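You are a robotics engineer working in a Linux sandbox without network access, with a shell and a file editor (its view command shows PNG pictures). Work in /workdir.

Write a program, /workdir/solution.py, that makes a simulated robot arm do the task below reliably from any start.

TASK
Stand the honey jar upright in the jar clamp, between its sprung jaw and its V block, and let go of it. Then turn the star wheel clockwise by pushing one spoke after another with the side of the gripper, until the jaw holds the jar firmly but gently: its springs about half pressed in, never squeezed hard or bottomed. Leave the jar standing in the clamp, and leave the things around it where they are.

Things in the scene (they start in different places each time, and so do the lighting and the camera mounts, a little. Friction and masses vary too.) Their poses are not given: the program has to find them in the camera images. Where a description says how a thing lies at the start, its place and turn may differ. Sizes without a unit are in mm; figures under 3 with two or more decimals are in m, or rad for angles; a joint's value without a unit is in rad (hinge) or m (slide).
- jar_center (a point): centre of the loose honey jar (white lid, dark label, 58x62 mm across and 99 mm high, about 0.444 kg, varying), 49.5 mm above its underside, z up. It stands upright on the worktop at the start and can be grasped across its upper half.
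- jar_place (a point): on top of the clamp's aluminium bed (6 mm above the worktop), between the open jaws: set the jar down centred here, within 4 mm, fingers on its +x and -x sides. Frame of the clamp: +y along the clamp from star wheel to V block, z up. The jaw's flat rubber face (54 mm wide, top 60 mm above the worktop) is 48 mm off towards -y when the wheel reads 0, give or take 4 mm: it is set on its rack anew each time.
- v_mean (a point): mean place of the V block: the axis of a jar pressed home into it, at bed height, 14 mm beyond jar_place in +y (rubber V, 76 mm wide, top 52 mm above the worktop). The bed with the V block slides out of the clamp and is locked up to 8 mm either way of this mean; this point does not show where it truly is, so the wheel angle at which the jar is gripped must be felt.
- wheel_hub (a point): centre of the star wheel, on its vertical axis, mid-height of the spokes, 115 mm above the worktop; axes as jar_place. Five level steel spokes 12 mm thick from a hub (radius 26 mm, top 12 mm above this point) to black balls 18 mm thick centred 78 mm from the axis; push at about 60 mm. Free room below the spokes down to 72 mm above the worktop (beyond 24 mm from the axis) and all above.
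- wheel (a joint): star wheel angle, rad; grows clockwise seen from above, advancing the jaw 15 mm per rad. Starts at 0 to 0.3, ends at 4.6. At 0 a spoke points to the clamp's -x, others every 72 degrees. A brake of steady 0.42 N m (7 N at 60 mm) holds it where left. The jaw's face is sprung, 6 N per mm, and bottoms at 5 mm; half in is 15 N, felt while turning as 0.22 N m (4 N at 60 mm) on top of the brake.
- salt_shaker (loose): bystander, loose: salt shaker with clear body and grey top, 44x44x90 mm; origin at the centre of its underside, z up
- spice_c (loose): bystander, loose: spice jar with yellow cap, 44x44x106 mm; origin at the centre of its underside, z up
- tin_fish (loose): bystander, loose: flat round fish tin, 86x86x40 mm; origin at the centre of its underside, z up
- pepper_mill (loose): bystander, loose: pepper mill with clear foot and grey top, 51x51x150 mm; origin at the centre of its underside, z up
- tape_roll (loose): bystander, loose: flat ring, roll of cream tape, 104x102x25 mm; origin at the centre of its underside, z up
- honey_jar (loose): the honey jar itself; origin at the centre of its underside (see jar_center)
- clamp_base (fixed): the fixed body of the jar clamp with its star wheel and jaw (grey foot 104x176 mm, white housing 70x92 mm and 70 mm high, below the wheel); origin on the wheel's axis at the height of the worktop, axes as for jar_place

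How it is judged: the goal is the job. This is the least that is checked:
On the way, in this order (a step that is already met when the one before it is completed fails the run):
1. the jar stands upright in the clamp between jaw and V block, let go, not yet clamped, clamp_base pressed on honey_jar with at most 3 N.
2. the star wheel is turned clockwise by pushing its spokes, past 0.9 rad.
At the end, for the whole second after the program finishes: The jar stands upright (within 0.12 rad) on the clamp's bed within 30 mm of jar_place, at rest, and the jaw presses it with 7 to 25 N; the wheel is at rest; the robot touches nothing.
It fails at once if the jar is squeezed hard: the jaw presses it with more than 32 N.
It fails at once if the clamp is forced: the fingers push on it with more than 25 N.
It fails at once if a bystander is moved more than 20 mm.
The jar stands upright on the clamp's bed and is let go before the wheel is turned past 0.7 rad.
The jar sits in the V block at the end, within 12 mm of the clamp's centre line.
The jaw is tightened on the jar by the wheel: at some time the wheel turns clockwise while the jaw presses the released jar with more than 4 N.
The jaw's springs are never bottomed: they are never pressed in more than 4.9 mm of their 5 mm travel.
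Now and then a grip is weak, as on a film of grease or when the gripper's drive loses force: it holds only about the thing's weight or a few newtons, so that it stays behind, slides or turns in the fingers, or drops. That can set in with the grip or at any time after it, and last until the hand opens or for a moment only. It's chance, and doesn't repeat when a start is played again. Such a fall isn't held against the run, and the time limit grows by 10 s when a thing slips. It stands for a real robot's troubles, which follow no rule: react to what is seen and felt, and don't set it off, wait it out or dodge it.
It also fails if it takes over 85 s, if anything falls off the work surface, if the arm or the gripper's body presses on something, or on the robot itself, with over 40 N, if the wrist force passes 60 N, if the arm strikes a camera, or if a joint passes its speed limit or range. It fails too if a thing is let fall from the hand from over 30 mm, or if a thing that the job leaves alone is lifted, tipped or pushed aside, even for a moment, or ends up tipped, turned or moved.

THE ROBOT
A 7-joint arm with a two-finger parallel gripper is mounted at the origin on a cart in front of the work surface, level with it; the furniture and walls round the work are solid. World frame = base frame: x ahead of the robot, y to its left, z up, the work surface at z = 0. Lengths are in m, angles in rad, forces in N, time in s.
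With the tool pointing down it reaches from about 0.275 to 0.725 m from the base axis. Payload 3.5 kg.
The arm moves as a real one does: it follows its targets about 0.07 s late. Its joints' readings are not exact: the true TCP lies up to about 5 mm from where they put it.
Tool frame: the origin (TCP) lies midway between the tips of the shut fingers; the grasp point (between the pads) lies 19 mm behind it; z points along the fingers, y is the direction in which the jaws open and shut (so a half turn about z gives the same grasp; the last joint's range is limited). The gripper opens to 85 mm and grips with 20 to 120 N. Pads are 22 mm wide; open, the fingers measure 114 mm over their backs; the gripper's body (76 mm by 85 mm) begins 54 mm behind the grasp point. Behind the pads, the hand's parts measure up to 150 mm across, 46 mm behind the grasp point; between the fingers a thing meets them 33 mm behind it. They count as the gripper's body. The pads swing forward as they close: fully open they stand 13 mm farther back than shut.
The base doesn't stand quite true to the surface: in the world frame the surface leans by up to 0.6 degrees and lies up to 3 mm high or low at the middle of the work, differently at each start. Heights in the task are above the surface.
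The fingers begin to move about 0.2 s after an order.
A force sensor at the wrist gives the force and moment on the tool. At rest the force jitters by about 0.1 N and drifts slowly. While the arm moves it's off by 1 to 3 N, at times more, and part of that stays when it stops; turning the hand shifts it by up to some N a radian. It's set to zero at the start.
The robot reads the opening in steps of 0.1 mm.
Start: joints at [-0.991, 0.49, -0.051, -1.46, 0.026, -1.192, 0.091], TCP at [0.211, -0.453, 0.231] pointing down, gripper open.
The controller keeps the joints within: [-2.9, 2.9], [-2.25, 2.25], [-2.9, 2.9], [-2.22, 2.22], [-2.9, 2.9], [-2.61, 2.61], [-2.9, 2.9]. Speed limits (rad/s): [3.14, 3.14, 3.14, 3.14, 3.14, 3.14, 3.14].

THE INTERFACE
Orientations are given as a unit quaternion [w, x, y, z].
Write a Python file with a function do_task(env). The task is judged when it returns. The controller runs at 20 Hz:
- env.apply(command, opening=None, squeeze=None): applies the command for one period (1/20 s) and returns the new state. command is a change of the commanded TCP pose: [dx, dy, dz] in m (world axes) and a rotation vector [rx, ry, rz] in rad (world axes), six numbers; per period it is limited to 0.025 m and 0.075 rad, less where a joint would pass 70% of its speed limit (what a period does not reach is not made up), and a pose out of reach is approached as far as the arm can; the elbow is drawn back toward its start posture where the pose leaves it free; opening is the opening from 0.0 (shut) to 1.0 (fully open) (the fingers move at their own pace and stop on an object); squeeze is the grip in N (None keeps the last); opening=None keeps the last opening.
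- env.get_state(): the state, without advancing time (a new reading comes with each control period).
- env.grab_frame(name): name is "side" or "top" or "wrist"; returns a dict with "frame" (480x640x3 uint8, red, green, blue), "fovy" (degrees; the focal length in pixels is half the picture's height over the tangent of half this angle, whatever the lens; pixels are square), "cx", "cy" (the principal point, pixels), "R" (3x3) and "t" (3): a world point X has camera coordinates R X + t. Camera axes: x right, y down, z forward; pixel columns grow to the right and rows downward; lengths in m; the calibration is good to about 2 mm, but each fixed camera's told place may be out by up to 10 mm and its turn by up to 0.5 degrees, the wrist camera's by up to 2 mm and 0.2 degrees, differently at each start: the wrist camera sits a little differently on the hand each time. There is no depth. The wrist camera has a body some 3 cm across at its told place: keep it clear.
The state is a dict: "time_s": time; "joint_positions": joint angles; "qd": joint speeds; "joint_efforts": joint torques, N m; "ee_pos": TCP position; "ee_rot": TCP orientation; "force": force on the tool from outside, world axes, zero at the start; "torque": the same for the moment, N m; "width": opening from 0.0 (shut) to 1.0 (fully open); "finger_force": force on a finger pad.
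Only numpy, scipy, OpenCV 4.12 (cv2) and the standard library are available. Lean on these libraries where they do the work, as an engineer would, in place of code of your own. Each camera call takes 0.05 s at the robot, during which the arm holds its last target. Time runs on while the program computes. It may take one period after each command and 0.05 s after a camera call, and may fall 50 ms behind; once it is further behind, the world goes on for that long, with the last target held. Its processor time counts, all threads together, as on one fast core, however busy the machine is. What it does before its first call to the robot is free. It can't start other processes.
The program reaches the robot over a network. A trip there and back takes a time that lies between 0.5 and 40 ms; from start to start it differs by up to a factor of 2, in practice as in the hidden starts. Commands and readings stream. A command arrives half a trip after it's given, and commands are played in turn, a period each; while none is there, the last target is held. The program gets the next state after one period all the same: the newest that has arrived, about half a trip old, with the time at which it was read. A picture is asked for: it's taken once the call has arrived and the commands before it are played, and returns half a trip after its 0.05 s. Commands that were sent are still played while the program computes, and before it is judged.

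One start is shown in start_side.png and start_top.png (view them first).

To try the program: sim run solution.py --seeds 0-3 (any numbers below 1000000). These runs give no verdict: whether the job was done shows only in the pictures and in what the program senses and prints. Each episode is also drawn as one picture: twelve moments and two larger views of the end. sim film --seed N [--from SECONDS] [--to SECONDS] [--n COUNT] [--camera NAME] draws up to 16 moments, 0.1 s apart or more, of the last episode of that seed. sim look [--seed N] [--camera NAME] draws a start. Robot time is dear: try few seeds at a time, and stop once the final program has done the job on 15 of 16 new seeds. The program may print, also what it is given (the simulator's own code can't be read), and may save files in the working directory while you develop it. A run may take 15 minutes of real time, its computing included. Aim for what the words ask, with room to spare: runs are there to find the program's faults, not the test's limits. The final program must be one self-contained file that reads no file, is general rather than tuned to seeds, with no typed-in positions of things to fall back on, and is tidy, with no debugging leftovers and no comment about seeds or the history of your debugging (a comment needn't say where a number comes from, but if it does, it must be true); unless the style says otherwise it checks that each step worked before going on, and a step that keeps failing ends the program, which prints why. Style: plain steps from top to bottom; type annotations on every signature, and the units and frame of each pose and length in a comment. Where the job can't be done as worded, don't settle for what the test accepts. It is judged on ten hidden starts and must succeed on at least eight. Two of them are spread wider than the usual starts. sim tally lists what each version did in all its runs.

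```bash
cd /workdir; ls -la; sim --help; sim run --help; sim look --help; sim film --help; nproc; python3 -V
```

View /workdir/start_side.png

View /workdir/start_top.png

```text
total 848
drwxr-xr-x  3 agent agent   4096 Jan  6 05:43 .
drwxr-xr-x 23 root  root    4096 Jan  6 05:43 ..
drwxr-xr-x  2 agent agent   4096 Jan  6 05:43 pics
-rw-r--r--  1 agent agent 462022 Jan  1  1970 start_side.png
-rw-r--r--  1 agent agent 392706 Jan  1  1970 start_top.png
usage: sim [-h] {run,look,film,tally} ...

positional arguments:
  {run,look,film,tally}

options:
  -h, --help            show this help message and exit
usage: sim run [-h] [--seeds SEEDS] [--film] program

positional arguments:
  program

options:
  -h, --help     show this help message and exit
  --seeds SEEDS
  --film
usage: sim look [-h] [--seed SEED] [--camera CAMERA]

options:
  -h, --help       show this help message and exit
  --seed SEED
  --camera CAMERA
usage: sim film [-h] [--seed SEED] [--from START] [--to STOP] [--n N]
                [--camera CAMERA]

options:
  -h, --help       show this help message and exit
  --seed SEED
  --from START
  --to STOP
  --n N
  --camera CAMERA
4
Python 3.13.15
```

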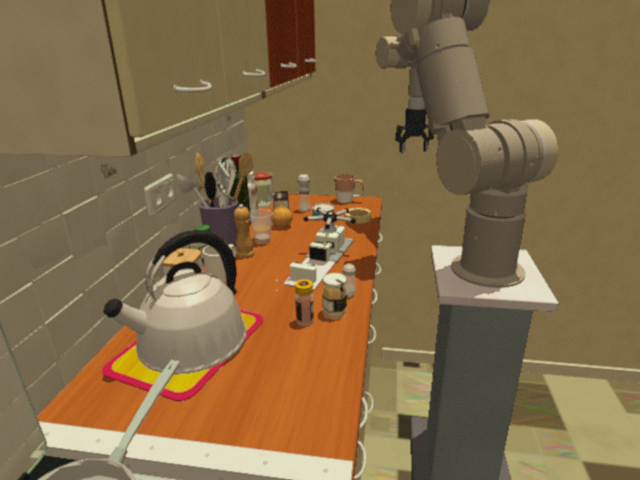

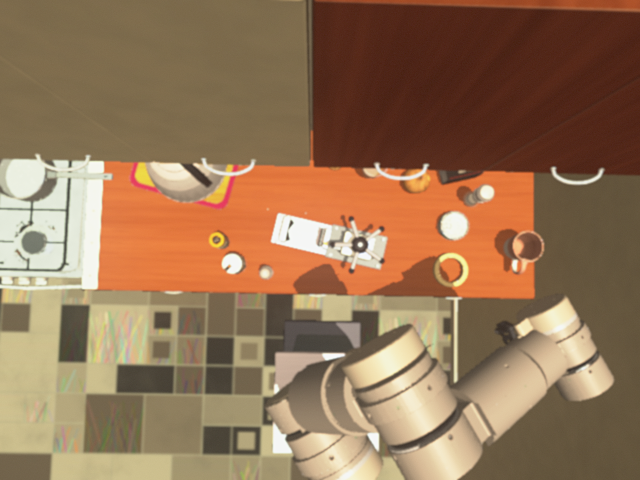

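```bash
cd /workdir; for s in 0 1 2 3 4 5 6 7; do sim look --seed $s --camera top; done; sim look --seed 0 --camera wrist; ls pics; sim tally; python3 -c "import cv2,scipy;print(cv2.__version__,scipy.__version__)"; pip list 2>/dev/null
```

```text
picture: /workdir/pics/look_1.png
picture: /workdir/pics/look_2.png
picture: /workdir/pics/look_3.png
picture: /workdir/pics/look_4.png
picture: /workdir/pics/look_5.png
picture: /workdir/pics/look_6.png
picture: /workdir/pics/look_7.png
picture: /workdir/pics/look_8.png
picture: /workdir/pics/look_9.png
look_1.png
look_2.png
look_3.png
look_4.png
look_5.png
look_6.png
look_7.png
look_8.png
look_9.png
no runs yet
4.12.0 1.16.1
```

```bash
cd /workdir; python3 -c "
import cv2,numpy as np
ims=[cv2.imread(f'pics/look_{i}.png') for i in range(1,9)]
print(ims[0].shape)
ims=[cv2.resize(i[130:330,80:580],None,fx=1.8,fy=1.8,interpolation=cv2.INTER_CUBIC) for i in ims]
cv2.imwrite('m.png',np.vstack([np.hstack(ims[i:i+2]) for i in range(0,8,2)]))"
```

View /workdir/m.png

View /workdir/pics/look_9.png

```text
(480, 640, 3)
```

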